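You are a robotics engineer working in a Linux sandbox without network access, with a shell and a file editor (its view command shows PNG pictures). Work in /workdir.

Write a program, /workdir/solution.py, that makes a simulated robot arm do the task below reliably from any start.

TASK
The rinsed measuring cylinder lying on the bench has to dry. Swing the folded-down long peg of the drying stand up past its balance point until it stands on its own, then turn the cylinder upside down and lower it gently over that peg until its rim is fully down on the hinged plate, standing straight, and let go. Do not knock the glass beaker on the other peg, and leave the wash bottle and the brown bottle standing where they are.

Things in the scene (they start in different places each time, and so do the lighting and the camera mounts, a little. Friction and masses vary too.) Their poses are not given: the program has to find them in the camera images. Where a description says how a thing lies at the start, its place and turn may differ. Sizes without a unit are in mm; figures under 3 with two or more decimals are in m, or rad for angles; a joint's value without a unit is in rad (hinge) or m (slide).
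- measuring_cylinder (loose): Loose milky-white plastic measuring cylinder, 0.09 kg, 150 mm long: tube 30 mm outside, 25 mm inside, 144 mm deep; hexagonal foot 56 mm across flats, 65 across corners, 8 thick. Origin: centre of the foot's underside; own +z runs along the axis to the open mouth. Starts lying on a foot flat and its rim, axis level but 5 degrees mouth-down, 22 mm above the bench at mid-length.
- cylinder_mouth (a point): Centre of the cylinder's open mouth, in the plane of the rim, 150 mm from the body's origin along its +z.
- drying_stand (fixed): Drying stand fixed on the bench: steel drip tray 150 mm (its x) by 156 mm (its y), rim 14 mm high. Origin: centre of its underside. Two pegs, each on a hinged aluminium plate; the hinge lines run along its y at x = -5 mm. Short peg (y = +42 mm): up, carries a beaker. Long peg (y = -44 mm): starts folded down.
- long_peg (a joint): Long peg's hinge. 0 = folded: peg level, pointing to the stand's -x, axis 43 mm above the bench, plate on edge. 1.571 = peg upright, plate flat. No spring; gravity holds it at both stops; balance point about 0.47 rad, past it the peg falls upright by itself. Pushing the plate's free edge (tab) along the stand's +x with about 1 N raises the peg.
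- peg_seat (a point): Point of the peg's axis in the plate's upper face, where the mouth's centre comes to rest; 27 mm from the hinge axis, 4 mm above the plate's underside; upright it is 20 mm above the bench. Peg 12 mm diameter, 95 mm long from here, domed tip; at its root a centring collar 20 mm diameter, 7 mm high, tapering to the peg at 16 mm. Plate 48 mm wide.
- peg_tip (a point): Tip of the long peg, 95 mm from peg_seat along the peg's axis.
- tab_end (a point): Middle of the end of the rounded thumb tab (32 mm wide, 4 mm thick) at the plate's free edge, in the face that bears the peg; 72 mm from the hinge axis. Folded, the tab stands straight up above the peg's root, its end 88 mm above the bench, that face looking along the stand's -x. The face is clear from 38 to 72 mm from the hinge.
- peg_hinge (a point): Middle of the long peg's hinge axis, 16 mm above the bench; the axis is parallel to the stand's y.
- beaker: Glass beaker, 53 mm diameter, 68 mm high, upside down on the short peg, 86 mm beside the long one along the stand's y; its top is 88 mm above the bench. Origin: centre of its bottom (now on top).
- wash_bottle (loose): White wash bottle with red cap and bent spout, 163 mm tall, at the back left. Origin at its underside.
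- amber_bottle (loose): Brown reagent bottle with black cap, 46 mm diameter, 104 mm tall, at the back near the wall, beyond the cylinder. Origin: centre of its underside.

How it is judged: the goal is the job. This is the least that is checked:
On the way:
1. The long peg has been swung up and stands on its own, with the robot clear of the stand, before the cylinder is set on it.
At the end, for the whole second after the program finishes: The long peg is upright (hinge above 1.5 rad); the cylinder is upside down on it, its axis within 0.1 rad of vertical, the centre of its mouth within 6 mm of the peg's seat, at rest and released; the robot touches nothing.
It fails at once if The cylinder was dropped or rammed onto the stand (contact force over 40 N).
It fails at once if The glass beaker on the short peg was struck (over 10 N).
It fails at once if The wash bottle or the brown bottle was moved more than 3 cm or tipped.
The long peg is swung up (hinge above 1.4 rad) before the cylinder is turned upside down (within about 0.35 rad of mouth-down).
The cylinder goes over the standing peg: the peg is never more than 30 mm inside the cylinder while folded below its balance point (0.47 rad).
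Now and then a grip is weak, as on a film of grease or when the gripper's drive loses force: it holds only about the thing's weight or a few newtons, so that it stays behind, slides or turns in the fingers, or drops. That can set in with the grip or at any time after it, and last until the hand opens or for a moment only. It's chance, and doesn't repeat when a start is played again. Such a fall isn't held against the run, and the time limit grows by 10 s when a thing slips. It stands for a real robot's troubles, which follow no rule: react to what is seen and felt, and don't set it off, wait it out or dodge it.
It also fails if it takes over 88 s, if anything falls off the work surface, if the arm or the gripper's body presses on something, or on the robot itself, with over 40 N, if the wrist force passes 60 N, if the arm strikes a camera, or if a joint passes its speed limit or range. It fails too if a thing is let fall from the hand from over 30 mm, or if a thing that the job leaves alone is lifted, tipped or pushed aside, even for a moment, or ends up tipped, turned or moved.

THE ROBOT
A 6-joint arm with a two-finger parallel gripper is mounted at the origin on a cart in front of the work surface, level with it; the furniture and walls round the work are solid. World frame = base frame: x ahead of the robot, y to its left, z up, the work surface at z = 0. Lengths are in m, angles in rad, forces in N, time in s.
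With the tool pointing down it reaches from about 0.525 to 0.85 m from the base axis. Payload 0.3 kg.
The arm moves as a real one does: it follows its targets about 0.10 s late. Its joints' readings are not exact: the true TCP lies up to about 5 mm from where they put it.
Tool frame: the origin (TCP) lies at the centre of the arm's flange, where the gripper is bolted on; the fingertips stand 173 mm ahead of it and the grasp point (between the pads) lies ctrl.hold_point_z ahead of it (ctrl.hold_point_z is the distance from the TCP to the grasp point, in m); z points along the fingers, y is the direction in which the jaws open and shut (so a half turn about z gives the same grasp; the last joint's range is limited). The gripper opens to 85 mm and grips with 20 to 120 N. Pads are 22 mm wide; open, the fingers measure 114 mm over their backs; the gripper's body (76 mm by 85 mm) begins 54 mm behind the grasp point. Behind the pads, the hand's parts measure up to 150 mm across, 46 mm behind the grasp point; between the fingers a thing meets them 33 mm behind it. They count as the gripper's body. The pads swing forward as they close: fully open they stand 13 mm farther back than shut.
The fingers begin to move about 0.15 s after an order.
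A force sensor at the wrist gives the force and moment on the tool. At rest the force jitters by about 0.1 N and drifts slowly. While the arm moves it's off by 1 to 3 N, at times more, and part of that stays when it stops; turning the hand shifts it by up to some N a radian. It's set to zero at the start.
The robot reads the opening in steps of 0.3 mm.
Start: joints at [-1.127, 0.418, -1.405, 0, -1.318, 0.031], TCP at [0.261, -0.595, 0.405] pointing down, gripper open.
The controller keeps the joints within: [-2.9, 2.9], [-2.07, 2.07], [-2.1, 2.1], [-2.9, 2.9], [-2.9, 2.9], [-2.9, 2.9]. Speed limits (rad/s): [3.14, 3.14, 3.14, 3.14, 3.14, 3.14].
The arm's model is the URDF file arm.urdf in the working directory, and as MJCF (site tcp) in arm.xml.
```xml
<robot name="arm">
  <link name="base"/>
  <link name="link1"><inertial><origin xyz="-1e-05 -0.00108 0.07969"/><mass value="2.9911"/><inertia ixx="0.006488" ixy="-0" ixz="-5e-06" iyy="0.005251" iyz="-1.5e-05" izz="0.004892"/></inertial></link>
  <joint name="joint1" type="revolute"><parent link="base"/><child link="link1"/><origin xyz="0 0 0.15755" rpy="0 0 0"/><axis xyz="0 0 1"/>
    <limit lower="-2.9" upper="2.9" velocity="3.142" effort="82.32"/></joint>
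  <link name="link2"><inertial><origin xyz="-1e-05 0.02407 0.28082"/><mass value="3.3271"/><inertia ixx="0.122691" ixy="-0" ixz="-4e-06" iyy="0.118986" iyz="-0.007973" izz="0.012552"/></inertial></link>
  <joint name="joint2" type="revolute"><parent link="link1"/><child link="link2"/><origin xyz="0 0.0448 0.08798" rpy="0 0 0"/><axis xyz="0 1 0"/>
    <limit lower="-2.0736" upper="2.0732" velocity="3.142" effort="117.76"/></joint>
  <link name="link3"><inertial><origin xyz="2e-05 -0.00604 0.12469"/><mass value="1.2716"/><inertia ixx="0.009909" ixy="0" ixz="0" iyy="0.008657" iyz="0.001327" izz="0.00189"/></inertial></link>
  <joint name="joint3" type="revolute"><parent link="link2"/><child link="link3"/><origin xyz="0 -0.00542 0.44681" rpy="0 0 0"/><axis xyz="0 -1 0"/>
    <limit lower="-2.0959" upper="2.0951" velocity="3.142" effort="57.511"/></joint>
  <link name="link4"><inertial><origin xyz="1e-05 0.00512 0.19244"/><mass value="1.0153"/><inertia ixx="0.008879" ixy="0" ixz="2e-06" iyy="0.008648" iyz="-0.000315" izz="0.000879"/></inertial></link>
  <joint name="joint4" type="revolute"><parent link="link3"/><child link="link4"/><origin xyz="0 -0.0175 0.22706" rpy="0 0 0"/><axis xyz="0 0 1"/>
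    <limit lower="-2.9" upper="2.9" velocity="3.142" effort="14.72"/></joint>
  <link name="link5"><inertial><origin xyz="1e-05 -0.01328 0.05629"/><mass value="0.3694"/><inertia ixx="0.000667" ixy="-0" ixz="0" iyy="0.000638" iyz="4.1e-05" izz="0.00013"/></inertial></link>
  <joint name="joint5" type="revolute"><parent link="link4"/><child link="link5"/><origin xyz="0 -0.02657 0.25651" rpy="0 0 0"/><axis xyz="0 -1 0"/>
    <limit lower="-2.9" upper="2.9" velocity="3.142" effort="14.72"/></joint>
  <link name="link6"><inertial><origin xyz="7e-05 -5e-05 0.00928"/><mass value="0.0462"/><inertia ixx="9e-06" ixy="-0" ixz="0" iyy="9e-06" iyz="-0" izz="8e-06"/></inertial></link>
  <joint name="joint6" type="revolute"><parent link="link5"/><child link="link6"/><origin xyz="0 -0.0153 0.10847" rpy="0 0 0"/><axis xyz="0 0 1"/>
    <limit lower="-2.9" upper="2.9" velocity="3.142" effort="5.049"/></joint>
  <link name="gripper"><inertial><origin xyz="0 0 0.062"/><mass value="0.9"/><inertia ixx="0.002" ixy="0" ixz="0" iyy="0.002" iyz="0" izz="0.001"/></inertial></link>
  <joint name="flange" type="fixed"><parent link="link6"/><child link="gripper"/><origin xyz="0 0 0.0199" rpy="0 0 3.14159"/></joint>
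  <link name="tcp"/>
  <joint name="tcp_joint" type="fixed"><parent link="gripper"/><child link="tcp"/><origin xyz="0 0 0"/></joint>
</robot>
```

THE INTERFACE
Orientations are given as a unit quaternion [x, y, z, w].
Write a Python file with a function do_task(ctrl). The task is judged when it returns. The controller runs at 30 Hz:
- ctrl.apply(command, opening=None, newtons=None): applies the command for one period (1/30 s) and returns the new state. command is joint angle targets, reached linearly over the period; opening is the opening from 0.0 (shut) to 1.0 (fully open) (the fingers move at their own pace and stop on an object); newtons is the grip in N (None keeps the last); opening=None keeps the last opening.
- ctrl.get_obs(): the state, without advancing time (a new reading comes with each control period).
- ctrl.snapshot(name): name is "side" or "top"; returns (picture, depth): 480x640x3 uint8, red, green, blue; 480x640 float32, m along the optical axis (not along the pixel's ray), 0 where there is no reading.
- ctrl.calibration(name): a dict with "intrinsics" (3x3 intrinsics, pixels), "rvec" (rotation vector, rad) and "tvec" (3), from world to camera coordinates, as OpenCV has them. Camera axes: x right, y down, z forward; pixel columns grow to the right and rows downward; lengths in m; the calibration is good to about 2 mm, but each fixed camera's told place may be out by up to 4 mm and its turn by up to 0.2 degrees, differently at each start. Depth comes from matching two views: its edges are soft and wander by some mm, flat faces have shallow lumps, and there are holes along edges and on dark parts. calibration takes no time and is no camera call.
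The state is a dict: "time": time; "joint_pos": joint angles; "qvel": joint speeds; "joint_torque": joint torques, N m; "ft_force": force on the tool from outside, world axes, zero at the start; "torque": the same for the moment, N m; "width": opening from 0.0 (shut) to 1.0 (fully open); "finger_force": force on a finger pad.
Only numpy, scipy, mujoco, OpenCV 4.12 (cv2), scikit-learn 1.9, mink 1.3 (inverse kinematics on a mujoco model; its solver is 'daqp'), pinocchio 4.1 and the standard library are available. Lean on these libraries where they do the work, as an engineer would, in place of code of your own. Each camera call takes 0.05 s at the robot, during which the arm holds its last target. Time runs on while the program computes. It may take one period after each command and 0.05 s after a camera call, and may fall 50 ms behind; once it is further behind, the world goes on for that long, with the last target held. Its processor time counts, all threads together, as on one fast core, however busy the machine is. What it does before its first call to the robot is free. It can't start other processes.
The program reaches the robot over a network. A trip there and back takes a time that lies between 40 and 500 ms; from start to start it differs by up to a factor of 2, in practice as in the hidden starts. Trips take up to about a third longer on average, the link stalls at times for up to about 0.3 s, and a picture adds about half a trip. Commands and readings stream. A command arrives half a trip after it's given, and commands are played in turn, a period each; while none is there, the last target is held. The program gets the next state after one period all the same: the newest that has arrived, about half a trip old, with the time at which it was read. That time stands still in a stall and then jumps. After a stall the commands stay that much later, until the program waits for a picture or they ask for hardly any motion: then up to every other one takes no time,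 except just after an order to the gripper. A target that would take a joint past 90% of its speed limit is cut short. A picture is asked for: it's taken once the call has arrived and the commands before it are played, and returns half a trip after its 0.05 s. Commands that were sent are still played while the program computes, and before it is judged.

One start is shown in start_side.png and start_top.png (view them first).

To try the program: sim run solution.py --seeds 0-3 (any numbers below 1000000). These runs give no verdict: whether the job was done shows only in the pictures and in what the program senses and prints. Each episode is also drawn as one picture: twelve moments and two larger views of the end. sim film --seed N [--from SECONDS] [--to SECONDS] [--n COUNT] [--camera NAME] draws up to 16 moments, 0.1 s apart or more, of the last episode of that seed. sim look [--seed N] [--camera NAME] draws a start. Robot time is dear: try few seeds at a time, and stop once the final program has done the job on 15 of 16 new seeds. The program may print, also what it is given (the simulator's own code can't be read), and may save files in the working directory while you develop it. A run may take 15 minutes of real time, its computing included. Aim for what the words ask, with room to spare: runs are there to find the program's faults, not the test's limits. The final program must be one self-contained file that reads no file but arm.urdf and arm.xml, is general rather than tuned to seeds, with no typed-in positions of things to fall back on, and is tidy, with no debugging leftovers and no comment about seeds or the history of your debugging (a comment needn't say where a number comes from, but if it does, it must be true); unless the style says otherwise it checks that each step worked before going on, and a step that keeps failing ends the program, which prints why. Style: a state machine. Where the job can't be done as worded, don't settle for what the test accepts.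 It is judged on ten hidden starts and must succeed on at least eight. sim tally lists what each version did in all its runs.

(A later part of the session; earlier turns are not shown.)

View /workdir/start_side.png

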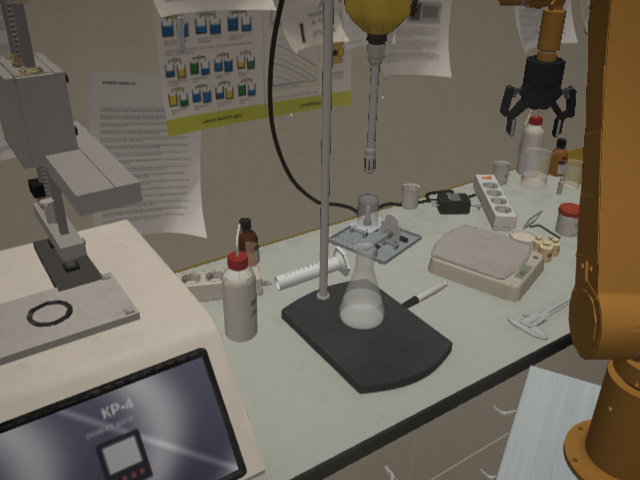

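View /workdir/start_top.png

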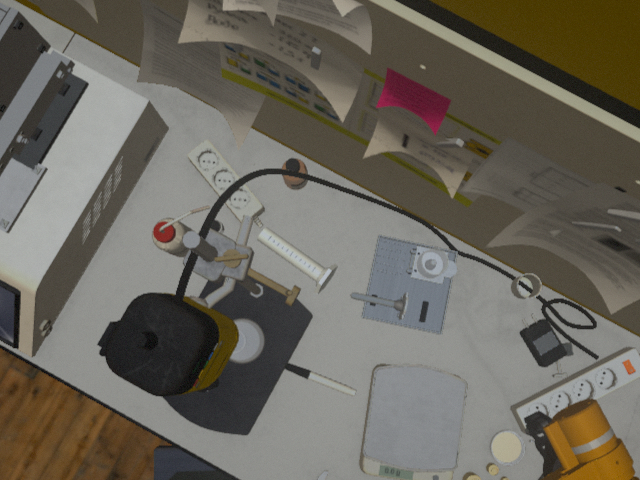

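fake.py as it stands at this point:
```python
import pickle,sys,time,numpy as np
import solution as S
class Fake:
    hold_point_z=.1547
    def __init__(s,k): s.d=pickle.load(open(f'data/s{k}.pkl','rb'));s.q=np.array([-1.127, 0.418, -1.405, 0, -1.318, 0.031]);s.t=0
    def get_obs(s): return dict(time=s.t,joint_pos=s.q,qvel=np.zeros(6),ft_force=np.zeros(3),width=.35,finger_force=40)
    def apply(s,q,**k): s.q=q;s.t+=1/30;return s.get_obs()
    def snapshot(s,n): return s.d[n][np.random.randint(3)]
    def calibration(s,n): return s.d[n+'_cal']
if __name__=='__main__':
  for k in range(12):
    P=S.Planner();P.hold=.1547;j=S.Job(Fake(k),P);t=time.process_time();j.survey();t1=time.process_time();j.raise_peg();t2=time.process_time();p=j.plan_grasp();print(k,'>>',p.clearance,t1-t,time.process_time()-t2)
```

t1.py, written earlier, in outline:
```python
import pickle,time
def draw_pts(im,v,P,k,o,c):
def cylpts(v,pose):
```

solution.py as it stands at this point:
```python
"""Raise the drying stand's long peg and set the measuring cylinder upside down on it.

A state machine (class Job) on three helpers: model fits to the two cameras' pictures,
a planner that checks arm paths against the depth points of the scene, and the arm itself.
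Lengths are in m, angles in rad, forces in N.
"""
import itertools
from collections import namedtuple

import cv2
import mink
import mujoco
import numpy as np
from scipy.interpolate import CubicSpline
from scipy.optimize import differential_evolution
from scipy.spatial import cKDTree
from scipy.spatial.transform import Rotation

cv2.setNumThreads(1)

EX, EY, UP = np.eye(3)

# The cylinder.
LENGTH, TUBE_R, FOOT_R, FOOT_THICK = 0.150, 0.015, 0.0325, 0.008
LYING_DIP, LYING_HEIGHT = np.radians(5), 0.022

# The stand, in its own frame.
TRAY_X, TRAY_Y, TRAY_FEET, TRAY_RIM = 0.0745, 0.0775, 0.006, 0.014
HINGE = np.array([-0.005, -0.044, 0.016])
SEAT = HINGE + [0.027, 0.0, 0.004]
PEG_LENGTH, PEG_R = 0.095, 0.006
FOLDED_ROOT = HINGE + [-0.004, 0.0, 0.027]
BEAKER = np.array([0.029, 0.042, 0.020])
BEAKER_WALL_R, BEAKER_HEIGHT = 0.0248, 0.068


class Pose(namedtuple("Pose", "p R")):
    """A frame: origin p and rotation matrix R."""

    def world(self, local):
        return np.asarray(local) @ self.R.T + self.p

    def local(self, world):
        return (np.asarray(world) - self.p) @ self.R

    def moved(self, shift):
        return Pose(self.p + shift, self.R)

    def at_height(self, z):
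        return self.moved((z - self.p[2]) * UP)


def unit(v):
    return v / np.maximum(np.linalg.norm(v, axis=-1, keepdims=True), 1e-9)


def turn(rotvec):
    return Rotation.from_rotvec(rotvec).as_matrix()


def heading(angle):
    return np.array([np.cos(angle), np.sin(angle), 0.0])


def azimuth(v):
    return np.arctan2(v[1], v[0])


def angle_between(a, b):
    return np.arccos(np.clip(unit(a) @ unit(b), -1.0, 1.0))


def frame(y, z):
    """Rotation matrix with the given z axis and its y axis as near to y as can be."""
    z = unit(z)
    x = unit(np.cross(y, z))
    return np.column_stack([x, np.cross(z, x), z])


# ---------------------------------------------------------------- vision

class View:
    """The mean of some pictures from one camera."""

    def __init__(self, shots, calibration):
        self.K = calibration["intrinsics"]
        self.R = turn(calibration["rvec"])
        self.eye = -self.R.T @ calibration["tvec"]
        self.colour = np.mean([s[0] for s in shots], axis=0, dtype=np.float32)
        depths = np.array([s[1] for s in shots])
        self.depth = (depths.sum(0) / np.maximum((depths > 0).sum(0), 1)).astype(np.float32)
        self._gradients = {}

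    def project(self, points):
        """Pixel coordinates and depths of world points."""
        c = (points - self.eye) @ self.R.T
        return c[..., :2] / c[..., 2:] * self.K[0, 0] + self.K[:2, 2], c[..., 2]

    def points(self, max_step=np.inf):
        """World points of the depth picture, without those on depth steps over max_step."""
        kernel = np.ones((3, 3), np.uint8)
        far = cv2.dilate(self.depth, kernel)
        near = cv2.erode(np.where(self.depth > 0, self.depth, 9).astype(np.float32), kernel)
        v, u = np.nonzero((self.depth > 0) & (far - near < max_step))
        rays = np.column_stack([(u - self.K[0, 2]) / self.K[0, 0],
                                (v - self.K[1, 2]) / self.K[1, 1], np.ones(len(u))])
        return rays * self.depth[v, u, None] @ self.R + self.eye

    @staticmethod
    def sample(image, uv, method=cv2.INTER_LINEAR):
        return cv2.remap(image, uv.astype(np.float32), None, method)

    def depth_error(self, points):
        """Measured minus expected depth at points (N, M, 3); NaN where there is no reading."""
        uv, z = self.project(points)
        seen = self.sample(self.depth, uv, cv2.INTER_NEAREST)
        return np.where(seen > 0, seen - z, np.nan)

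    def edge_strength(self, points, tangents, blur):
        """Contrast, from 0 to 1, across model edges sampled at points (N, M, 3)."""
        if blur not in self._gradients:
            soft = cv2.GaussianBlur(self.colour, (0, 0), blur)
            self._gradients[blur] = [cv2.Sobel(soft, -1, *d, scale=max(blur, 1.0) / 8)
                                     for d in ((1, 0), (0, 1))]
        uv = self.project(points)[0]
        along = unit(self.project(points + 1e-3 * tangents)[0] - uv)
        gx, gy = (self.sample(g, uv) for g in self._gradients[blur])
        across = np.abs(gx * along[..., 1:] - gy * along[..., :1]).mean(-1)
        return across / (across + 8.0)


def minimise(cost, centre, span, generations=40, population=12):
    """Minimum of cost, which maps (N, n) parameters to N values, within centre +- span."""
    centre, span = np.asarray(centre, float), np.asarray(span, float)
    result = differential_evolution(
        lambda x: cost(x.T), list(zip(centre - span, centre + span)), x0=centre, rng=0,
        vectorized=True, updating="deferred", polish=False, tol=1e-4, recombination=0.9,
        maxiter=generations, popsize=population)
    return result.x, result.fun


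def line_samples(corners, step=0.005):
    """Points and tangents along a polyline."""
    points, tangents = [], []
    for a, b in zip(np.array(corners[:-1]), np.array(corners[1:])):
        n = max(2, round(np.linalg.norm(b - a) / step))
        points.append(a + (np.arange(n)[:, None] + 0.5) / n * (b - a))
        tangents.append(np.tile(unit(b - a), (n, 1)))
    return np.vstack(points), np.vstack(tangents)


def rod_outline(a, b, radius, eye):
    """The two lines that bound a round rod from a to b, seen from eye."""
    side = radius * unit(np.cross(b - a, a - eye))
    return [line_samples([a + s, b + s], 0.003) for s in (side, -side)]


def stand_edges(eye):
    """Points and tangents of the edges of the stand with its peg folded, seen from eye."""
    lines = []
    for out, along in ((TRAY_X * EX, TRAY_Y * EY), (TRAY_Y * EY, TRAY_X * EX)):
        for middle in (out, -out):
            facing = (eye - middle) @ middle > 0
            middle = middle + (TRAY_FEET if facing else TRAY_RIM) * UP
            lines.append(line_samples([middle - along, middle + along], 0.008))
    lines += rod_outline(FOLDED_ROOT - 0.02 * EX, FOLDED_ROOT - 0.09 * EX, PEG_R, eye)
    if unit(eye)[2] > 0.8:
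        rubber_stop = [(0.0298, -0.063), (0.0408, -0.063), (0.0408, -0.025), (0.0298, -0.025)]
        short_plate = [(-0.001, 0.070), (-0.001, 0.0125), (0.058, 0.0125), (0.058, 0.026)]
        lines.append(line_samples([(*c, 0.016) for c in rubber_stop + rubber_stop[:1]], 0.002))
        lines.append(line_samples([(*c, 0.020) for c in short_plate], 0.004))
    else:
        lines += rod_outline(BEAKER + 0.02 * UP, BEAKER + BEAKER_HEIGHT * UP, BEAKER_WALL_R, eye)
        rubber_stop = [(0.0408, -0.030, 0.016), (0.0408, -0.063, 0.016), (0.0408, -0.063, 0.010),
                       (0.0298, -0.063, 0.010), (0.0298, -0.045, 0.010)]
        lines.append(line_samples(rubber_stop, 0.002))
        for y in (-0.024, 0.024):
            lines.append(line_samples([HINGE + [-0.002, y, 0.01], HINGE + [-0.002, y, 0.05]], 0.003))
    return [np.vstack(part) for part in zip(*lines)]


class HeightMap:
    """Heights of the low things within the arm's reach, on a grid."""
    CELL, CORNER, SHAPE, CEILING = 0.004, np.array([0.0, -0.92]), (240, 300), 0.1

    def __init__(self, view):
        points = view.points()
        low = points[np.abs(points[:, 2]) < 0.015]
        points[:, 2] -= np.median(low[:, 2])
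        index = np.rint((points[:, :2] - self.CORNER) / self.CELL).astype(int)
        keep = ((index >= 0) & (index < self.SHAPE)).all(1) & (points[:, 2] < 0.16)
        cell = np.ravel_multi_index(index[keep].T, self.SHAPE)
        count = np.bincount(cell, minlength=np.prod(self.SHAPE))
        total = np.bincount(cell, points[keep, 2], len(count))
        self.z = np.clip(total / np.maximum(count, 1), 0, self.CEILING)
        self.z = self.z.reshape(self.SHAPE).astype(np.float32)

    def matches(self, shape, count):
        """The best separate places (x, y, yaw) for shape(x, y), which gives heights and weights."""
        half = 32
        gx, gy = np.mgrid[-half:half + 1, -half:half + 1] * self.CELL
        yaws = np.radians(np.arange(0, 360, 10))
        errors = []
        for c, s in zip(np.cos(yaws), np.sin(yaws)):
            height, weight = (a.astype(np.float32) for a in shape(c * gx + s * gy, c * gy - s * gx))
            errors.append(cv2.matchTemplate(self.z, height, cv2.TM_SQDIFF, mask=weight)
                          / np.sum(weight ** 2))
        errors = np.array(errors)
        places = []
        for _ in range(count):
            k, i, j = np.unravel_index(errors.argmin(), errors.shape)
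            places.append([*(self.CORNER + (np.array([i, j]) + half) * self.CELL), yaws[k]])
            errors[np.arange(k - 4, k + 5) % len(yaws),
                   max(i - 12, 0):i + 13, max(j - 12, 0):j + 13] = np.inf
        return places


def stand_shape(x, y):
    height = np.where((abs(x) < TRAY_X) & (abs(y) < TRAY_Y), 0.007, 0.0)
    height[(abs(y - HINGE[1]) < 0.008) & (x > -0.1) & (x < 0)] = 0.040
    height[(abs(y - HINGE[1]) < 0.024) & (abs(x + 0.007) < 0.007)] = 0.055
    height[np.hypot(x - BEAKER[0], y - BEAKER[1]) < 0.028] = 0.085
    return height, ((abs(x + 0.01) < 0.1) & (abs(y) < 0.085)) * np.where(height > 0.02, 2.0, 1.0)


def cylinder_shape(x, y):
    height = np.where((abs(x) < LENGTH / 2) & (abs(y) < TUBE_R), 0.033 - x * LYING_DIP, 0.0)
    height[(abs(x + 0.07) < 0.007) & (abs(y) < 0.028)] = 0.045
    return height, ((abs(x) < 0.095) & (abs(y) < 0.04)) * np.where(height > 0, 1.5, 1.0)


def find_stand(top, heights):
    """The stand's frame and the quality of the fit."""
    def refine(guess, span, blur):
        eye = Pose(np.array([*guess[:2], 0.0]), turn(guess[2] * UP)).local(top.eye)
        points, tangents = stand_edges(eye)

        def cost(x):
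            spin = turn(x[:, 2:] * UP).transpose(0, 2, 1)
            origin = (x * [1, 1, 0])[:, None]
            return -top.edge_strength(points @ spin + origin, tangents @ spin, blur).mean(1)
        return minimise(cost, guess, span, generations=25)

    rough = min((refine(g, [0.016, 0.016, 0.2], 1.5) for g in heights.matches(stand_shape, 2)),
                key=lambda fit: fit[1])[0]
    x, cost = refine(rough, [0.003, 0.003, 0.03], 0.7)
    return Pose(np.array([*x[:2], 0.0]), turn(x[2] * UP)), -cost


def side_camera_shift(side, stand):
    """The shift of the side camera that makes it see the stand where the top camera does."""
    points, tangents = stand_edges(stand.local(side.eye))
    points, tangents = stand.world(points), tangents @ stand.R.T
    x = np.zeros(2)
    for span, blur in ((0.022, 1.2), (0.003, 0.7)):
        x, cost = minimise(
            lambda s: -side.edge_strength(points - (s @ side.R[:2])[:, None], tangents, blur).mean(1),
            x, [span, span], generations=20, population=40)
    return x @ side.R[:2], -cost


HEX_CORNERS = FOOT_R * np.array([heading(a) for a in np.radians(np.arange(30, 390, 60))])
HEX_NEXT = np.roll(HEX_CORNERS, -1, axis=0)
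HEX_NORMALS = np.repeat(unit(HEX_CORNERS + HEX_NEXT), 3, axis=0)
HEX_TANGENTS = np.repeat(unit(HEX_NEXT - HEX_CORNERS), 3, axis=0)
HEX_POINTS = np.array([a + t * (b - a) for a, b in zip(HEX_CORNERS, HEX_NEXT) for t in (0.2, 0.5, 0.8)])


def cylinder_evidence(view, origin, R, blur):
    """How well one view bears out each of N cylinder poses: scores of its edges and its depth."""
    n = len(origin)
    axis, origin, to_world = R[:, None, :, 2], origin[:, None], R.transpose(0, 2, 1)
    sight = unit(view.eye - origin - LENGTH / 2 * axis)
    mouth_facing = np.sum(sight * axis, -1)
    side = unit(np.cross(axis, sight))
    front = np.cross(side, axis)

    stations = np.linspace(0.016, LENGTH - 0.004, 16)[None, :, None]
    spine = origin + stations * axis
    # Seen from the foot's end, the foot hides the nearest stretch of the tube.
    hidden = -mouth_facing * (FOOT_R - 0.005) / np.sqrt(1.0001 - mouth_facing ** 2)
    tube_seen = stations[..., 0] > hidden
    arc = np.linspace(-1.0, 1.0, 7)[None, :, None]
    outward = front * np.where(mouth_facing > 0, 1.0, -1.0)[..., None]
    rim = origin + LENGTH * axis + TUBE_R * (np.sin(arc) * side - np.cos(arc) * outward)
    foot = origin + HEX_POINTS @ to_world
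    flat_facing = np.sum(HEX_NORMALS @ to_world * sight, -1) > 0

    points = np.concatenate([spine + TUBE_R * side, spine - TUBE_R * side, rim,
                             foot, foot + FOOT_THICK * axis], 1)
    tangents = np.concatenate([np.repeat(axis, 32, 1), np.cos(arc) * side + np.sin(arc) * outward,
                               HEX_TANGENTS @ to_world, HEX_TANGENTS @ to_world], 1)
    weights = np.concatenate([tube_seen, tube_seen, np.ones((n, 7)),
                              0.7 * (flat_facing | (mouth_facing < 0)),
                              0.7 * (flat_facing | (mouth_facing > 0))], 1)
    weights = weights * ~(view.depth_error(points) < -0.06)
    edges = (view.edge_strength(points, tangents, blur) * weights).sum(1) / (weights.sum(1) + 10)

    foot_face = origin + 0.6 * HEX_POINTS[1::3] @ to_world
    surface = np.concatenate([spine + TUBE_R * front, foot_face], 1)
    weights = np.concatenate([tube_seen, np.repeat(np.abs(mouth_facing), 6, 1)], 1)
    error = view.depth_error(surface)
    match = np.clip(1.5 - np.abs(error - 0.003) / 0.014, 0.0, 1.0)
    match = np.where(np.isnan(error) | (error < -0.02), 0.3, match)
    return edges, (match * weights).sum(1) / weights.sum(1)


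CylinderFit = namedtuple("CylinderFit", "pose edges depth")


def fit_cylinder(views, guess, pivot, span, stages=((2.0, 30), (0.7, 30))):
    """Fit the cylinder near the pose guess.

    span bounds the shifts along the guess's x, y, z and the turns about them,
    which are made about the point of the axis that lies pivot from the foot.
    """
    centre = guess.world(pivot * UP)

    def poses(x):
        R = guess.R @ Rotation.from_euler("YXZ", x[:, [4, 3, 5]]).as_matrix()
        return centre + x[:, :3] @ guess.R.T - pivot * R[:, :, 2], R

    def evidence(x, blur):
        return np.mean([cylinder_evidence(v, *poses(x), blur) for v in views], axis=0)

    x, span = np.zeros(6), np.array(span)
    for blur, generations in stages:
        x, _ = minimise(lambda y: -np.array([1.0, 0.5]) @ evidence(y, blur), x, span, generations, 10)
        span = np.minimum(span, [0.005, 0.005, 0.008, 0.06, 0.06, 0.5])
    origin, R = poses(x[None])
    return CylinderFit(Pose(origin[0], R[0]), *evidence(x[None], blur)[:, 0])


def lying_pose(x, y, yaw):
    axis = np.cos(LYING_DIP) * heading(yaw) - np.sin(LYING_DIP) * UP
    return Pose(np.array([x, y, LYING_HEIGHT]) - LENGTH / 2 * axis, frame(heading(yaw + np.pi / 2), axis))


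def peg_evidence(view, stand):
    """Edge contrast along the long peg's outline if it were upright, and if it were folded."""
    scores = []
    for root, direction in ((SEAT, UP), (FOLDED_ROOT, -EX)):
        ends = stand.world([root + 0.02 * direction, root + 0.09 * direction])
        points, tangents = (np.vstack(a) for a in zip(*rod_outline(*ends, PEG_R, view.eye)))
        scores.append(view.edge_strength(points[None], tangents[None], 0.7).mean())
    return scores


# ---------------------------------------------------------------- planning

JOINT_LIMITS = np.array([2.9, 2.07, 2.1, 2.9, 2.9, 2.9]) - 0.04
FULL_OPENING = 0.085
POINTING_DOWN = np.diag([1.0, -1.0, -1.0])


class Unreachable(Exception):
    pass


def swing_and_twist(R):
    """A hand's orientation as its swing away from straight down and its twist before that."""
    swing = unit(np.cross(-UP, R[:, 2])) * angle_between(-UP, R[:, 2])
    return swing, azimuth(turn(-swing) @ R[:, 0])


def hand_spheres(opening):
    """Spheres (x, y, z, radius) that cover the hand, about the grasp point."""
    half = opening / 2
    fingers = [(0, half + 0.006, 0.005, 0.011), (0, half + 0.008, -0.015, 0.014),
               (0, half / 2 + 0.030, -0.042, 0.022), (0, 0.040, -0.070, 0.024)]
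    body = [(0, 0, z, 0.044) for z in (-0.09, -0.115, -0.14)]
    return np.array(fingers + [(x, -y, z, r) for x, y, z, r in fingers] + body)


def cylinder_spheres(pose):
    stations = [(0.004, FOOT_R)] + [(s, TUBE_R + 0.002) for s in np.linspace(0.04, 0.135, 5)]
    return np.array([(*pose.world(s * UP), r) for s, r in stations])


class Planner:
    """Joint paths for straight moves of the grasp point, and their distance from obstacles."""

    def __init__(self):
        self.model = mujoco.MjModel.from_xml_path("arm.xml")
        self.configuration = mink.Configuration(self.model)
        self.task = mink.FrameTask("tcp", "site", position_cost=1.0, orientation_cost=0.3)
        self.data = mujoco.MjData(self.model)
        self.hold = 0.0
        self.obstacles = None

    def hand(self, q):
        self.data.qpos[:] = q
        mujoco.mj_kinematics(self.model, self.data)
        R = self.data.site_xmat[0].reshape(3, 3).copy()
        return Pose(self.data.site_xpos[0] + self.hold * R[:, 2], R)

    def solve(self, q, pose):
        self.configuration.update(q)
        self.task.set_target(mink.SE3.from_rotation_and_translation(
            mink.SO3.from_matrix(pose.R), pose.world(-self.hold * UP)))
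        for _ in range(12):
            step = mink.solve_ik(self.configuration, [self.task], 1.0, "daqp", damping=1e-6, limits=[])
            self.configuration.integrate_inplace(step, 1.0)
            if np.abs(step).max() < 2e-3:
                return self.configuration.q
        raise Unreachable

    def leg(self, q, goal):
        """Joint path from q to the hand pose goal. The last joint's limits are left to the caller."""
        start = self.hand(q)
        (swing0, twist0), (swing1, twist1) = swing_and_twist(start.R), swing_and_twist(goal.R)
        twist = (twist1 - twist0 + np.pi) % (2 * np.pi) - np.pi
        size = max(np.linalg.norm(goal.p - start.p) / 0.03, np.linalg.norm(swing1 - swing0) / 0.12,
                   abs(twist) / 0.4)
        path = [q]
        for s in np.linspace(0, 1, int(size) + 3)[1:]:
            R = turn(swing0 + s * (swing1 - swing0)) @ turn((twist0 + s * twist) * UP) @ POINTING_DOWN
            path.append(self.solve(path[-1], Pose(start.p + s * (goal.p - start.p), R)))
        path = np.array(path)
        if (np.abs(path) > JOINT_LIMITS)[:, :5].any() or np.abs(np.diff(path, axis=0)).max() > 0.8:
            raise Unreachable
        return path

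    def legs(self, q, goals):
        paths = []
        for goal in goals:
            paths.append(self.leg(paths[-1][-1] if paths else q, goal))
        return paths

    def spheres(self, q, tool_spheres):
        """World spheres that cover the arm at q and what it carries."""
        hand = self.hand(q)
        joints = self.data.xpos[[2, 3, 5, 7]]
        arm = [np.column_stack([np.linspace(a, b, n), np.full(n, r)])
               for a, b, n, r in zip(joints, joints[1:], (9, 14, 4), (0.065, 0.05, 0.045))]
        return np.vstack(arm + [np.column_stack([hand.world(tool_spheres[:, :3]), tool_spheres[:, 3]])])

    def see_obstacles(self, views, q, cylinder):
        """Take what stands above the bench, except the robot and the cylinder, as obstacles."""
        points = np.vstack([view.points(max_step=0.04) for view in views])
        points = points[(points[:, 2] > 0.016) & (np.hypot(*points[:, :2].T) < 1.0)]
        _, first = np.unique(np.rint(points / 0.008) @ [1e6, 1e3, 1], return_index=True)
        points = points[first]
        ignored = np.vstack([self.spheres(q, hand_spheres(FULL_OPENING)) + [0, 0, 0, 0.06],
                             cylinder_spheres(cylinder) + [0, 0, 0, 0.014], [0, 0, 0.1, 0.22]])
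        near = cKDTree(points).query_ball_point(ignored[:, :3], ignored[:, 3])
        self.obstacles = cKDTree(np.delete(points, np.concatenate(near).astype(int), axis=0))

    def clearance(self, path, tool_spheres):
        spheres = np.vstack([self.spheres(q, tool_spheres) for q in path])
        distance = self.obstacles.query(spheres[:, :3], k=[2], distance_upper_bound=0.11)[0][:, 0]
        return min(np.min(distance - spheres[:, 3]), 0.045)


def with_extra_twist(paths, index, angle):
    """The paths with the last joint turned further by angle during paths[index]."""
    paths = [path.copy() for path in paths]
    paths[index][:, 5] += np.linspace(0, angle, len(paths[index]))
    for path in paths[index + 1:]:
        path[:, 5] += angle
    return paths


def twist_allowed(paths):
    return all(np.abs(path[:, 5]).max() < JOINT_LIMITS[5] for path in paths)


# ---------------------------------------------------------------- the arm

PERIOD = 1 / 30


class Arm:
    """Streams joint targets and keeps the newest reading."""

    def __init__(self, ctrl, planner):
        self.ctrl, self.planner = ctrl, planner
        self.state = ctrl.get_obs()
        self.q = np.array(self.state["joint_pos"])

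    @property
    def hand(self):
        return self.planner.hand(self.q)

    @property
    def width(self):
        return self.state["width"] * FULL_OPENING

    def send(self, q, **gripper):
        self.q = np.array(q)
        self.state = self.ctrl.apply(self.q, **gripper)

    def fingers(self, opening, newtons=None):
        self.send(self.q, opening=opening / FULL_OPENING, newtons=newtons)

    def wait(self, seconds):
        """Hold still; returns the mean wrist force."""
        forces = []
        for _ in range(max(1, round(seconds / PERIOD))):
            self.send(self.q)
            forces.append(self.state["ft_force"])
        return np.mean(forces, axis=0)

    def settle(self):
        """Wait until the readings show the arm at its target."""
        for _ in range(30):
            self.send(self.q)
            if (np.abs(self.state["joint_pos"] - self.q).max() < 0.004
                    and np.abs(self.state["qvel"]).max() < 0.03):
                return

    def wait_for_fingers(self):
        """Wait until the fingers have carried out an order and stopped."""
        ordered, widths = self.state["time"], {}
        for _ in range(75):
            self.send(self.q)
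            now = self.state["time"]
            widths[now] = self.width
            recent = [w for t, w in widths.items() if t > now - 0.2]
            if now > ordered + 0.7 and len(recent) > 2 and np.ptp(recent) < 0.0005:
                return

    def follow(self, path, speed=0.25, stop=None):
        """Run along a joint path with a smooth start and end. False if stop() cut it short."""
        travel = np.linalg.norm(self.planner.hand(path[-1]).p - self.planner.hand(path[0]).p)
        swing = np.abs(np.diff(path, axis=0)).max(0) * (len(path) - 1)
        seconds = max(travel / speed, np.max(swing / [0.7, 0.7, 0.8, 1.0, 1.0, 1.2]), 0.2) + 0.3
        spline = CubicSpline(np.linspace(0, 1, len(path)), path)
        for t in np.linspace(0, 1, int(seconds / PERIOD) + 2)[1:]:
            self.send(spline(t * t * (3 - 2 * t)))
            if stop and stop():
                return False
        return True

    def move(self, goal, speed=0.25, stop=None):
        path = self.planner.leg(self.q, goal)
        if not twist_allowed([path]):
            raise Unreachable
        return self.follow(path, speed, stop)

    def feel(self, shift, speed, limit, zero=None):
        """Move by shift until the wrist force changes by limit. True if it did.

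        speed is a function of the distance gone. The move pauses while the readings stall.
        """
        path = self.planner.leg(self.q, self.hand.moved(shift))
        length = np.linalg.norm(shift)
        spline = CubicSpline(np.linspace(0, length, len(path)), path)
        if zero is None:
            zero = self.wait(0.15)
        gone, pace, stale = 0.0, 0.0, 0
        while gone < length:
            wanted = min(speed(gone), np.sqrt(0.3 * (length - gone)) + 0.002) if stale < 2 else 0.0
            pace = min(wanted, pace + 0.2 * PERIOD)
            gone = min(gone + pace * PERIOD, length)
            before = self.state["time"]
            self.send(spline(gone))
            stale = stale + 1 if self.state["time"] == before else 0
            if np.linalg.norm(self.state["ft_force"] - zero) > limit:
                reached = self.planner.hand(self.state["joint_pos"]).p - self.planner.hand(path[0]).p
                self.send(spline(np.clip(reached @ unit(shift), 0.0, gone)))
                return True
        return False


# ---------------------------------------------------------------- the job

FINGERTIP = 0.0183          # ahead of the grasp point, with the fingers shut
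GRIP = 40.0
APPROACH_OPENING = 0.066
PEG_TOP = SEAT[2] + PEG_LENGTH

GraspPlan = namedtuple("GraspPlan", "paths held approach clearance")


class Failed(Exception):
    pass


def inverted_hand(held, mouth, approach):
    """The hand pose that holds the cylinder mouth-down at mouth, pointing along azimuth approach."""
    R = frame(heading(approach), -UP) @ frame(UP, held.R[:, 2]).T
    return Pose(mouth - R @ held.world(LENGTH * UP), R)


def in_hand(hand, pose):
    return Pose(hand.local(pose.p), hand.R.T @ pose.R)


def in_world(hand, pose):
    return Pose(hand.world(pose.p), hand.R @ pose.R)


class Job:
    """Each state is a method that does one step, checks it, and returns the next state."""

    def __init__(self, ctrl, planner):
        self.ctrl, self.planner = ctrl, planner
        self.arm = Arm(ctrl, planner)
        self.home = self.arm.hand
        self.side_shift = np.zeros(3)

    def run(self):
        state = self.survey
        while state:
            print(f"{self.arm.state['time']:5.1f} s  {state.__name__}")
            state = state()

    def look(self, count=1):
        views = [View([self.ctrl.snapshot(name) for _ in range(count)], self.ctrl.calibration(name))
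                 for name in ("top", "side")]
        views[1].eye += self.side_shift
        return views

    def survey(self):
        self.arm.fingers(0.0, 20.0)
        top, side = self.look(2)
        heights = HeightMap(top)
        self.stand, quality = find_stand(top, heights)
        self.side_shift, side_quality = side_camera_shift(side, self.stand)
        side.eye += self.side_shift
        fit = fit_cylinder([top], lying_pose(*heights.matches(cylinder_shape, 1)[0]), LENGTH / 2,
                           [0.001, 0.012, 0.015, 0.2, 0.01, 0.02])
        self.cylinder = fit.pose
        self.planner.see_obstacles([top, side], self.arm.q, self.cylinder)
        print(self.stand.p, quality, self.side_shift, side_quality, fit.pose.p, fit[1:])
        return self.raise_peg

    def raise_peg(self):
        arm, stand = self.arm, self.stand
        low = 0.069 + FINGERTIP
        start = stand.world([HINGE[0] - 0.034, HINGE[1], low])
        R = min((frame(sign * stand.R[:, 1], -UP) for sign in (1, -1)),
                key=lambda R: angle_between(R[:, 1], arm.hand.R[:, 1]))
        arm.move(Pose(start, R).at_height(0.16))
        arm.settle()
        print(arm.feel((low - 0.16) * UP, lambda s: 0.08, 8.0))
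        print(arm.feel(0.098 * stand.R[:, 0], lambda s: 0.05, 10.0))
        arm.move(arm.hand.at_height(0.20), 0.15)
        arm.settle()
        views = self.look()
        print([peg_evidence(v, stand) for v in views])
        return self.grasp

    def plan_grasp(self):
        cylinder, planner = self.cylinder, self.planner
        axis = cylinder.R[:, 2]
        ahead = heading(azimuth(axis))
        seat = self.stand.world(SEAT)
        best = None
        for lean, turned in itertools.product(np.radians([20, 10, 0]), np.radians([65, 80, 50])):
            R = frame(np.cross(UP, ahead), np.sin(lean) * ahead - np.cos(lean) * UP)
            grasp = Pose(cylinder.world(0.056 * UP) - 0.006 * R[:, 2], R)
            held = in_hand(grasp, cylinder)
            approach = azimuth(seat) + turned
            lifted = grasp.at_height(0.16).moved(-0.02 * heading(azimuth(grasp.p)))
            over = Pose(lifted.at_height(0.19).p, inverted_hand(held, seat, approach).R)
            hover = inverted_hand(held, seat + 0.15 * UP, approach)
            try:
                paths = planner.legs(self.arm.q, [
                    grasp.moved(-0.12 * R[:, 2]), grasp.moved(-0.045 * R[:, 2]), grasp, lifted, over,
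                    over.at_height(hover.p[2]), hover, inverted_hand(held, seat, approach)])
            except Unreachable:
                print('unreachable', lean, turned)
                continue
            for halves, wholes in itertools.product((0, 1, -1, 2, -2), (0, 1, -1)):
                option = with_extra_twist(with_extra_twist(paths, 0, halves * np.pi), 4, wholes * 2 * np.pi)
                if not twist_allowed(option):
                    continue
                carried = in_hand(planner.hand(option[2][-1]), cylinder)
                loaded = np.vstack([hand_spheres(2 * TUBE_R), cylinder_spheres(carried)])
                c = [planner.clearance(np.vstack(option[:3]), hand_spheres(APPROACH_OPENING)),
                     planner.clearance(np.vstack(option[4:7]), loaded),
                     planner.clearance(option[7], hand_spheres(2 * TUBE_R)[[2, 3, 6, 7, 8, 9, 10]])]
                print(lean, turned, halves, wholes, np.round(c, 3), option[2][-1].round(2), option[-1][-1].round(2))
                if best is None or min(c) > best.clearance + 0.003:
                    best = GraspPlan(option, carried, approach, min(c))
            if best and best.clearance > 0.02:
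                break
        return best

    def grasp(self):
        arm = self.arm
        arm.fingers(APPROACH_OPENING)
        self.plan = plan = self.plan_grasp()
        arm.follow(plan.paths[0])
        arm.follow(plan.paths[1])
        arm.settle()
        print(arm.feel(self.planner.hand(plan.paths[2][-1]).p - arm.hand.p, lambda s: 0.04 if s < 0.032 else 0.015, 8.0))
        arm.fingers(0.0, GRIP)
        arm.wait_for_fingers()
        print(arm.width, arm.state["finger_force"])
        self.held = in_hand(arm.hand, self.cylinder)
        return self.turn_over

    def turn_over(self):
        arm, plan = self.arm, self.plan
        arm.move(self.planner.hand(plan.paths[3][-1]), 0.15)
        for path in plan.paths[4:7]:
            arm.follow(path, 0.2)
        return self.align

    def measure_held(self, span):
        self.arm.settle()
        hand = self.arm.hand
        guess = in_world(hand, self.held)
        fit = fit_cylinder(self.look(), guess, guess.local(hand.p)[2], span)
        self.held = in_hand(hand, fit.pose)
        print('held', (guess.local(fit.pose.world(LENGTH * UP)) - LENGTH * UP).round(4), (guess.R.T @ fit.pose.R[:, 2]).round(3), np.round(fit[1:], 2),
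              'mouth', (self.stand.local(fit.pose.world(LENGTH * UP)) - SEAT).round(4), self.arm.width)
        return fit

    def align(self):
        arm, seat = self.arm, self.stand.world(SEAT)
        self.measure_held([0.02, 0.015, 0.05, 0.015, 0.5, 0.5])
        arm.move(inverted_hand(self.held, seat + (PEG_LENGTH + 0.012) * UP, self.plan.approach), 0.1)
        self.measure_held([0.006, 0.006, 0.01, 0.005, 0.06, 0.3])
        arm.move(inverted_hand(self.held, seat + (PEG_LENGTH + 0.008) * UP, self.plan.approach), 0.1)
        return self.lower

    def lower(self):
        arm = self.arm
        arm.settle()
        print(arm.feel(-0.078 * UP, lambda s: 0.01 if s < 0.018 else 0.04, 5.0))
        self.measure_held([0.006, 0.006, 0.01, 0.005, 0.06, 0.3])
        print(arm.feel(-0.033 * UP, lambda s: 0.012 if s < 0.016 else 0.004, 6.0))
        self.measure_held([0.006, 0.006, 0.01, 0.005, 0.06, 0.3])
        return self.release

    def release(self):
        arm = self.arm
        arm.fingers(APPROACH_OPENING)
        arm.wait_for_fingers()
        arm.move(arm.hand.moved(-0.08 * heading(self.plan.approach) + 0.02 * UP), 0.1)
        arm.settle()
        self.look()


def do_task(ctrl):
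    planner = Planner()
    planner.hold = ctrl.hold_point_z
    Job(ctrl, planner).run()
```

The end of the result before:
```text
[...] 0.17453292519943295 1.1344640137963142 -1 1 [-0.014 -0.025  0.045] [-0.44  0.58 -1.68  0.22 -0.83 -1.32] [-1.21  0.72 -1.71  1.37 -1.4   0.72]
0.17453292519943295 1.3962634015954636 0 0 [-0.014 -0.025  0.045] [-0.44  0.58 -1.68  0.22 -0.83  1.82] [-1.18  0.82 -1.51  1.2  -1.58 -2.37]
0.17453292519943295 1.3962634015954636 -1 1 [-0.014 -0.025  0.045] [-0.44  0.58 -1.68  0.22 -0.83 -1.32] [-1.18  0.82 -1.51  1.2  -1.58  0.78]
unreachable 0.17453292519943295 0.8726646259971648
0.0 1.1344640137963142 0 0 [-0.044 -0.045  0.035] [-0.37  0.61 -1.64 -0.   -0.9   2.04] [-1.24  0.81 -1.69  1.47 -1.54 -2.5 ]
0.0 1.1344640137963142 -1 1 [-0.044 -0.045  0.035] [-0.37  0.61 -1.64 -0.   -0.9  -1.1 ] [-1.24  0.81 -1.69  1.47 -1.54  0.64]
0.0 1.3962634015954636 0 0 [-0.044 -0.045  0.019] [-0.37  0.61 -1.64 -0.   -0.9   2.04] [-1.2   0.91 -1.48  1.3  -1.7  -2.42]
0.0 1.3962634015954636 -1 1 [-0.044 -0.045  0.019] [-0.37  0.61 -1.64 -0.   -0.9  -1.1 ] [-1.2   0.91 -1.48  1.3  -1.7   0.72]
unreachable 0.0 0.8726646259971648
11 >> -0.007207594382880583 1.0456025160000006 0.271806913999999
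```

```bash
cd /workdir; cat > t3.py <<'E'
from fake import *
import io,contextlib,cv2
for k in (0,2,5,8,9,11):
    P=S.Planner();P.hold=.1547;j=S.Job(Fake(k),P)
    with contextlib.redirect_stdout(io.StringIO()):
        j.survey();j.raise_peg();p=j.plan_grasp()
    for i,path in enumerate(p.paths[:7]):
        ts=S.hand_spheres(.066) if i<3 else np.vstack([S.hand_spheres(.03),S.cylinder_spheres(p.held)])
        sp=np.array([P.spheres(q,ts) for q in path]);d,ix=P.obstacles.query(sp[...,:3],k=[2]);c=d[...,0]-sp[...,3]
        o=[]
        for name,sl in(('arm',slice(0,27)),('hand',slice(27,38)),('cyl',slice(38,None))):
            if c[:,sl].size:
                a,b=np.unravel_index(c[:,sl].argmin(),c[:,sl].shape);b+=sl.start
                if c[a,b]<.02:o.append(f'{name}{b} {c[a,b]:.3f} {P.obstacles.data[ix[a,b,0]].round(3)}')
        print(k,i,o)
from t1 import *
d=pickle.load(open('data/s0.pkl','rb'));v=View(d['side'],d['side_cal']);im=cv2.resize(v.colour.astype('u1')[...,::-1],None,fx=2,fy=2)
for s in P.spheres(Fake(0).q,S.hand_spheres(.085)):
    uv,z=v.project(s[:3]);cv2.circle(im,tuple((uv*2).astype(int)),int(2*s[3]*v.K[0,0]/z),(0,255,0))
cv2.imwrite('pics/a.png',im)
E
python t3.py
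```

View /workdir/pics/a.png

```text
0 0 []
0 1 ['hand27 0.010 [ 0.594 -0.299  0.053]']
0 2 ['hand31 -0.005 [ 0.649 -0.332  0.019]']
0 3 ['arm15 0.020 [ 0.412 -0.181  0.575]', 'hand28 -0.010 [ 0.593 -0.304  0.046]', 'cyl41 0.007 [ 0.614 -0.273  0.049]']
0 4 ['arm15 0.020 [ 0.412 -0.181  0.575]']
0 5 []
0 6 []
2 0 []
2 1 ['hand27 0.014 [ 0.56  -0.233  0.042]']
2 2 ['hand28 -0.009 [ 0.562 -0.238  0.042]']
2 3 ['arm18 0.016 [ 0.42  -0.176  0.54 ]', 'hand28 -0.006 [ 0.565 -0.243  0.041]', 'cyl38 0.009 [ 0.517 -0.249  0.054]']
2 4 ['arm18 0.016 [ 0.42  -0.176  0.54 ]', 'cyl43 -0.007 [ 0.558 -0.179  0.152]']
2 5 []
2 6 []
5 0 ['arm14 0.006 [ 0.41  -0.173  0.553]']
5 1 ['arm14 0.005 [ 0.41  -0.173  0.553]', 'hand27 0.004 [ 0.598 -0.267  0.062]']
5 2 ['arm15 0.007 [ 0.453 -0.168  0.474]', 'hand28 -0.004 [ 0.594 -0.26   0.057]']
5 3 ['arm15 -0.016 [ 0.41  -0.173  0.553]', 'hand29 -0.008 [ 0.598 -0.267  0.062]', 'cyl38 0.002 [ 0.599 -0.269  0.065]']
5 4 ['arm15 -0.016 [ 0.41  -0.173  0.553]']
5 5 []
5 6 []
8 0 ['arm15 0.013 [ 0.41  -0.188  0.561]']
8 1 ['arm15 0.009 [ 0.407 -0.174  0.541]', 'hand27 0.004 [ 0.595 -0.259  0.051]']
8 2 ['arm14 0.010 [ 0.411 -0.177  0.539]', 'hand28 -0.005 [ 0.587 -0.247  0.06 ]']
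8 3 ['arm16 -0.012 [ 0.407 -0.174  0.541]', 'hand29 -0.006 [ 0.595 -0.259  0.051]', 'cyl38 0.010 [ 0.571 -0.268  0.06 ]']
8 4 ['arm16 -0.012 [ 0.407 -0.174  0.541]']
8 5 []
8 6 []
9 0 ['arm25 0.009 [ 0.569 -0.486  0.401]']
9 1 ['arm15 0.011 [ 0.414 -0.168  0.553]', 'hand27 0.002 [ 0.562 -0.222  0.068]']
9 2 ['arm16 0.005 [ 0.46  -0.164  0.427]', 'hand29 -0.009 [ 0.565 -0.228  0.06 ]']
9 3 ['arm16 -0.010 [ 0.414 -0.168  0.553]', 'hand28 -0.009 [ 0.593 -0.223  0.043]', 'cyl40 0.008 [ 0.593 -0.223  0.043]']
9 4 ['arm16 -0.010 [ 0.414 -0.168  0.553]', 'hand33 -0.002 [ 0.55  -0.189  0.203]', 'cyl43 0.002 [ 0.562 -0.184  0.136]']
9 5 ['hand33 -0.002 [ 0.55  -0.189  0.203]']
9 6 ['hand33 0.000 [ 0.552 -0.187  0.279]']
11 0 []
11 1 ['hand27 0.005 [ 0.55  -0.223  0.052]']
11 2 ['arm18 0.019 [ 0.449 -0.17   0.399]', 'hand28 -0.006 [ 0.544 -0.219  0.035]']
11 3 ['arm17 0.002 [ 0.405 -0.174  0.545]', 'hand29 -0.004 [ 0.55  -0.223  0.052]', 'cyl39 0.004 [ 0.555 -0.238  0.052]']
11 4 ['arm17 0.002 [ 0.405 -0.174  0.545]', 'hand33 0.007 [ 0.54  -0.194  0.229]', 'cyl43 -0.009 [ 0.533 -0.177  0.125]']
11 5 ['hand32 0.015 [ 0.54  -0.194  0.229]', 'cyl38 0.017 [ 0.552 -0.19   0.309]']
11 6 ['cyl38 0.017 [ 0.552 -0.19   0.309]']
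```

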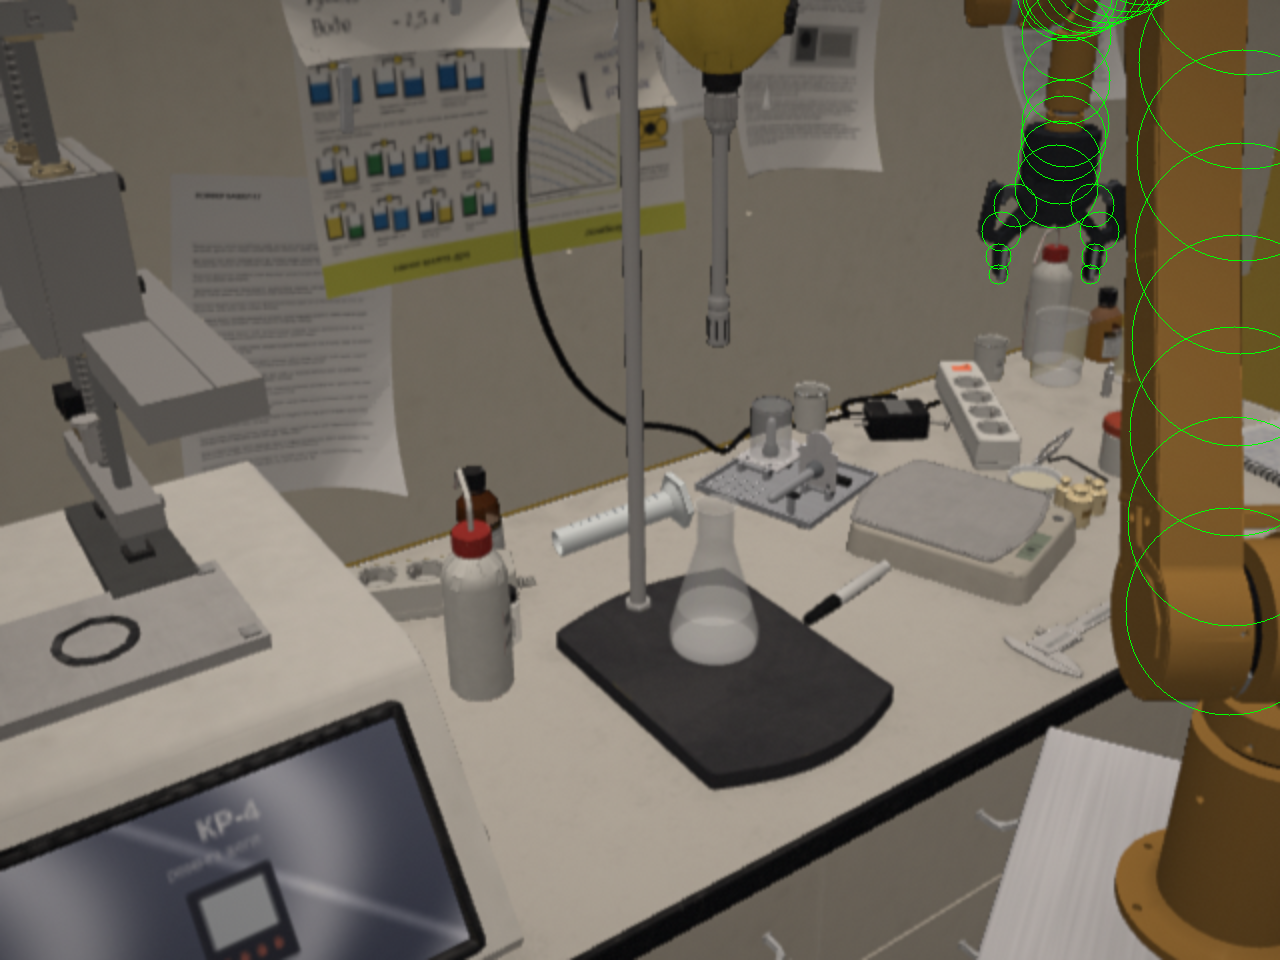

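```bash
cd /workdir; python - <<'E'
s=open('part2.py').read()
s=s.replace("""        points = points[first]
""","""        points = points[first]
        for view in views:
            points = points[~view.sees_through(points)]
""")
s=s.replace("(0.065, 0.05, 0.045)","(0.065, 0.045, 0.042)").replace("+ [0, 0, 0, 0.014]","+ [0, 0, 0, 0.018]").replace("+ [0, 0, 0, 0.06],","+ [0, 0, 0, 0.07],")
s=s.replace("lifted = grasp.at_height(0.16).moved(-0.02 * heading(azimuth(grasp.p)))","lifted = grasp.moved(-0.09 * R[:, 2])")
open('part2.py','w').write(s)
s=open('part1.py').read()
s=s.replace("""    def edge_strength(""","""    def sees_through(self, points):
        \"\"\"Which of the points (N, 3) lie in space that this view shows to be empty.\"\"\"
        uv, z = self.project(points)
        u, v = np.rint(uv).astype(int).T
        nearest = np.pad(cv2.erode(self.depth, np.ones((3, 3), np.uint8)), 1)
        return nearest[np.clip(v + 1, 0, len(nearest) - 1), np.clip(u + 1, 0, nearest.shape[1] - 1)] > z + 0.015

    def edge_strength(""")
open('part1.py','w').write(s)
E
cat part1.py part2.py > solution.py; sed -i 's/for k in (0,2,5,8,9,11)/for k in range(12)/; s/        print(k,i,o)/        if o: print(k,i,o)/' t3.py; python t3.py
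```

```text
0 2 ['hand31 0.011 [ 0.656 -0.311  0.02 ]']
0 3 ['hand31 0.019 [ 0.659 -0.313  0.019]']
2 2 ['hand28 0.006 [ 0.553 -0.223  0.026]']
2 4 ['cyl43 0.014 [ 0.545 -0.183  0.103]']
3 2 ['hand27 0.014 [ 0.579 -0.218  0.021]']
4 3 ['cyl38 0.016 [ 0.564 -0.351  0.034]']
5 1 ['arm13 0.017 [ 0.405 -0.151  0.553]', 'hand33 0.017 [ 0.692 -0.34   0.149]']
5 2 ['arm14 0.012 [ 0.45  -0.167  0.484]', 'hand31 -0.003 [ 0.672 -0.273  0.021]']
5 3 ['arm14 0.012 [ 0.45  -0.167  0.484]', 'hand31 0.010 [ 0.674 -0.28   0.019]', 'cyl43 0.019 [ 0.694 -0.164  0.034]']
5 4 ['arm14 0.020 [ 0.418 -0.16   0.546]']
7 3 ['cyl38 0.016 [ 0.524 -0.325  0.036]']
8 2 ['arm13 0.019 [ 0.392 -0.137  0.544]', 'hand31 0.009 [ 0.672 -0.286  0.017]']
8 3 ['arm13 0.019 [ 0.392 -0.137  0.544]', 'hand31 0.016 [ 0.672 -0.286  0.017]', 'cyl43 0.020 [ 0.724 -0.219  0.018]']
9 2 ['arm16 0.013 [ 0.457 -0.157  0.431]', 'hand27 -0.003 [ 0.588 -0.214  0.021]']
9 3 ['arm16 0.013 [ 0.457 -0.157  0.431]', 'hand27 0.008 [ 0.585 -0.209  0.022]', 'cyl43 0.017 [ 0.667 -0.14   0.042]']
9 4 ['cyl43 0.010 [ 0.562 -0.184  0.136]']
10 3 ['cyl38 0.016 [ 0.588 -0.366  0.04 ]']
11 2 ['hand31 0.002 [ 0.549 -0.209  0.017]']
11 3 ['hand27 0.012 [ 0.619 -0.262  0.018]']
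11 4 ['cyl38 0.008 [ 0.54  -0.192  0.176]']
```

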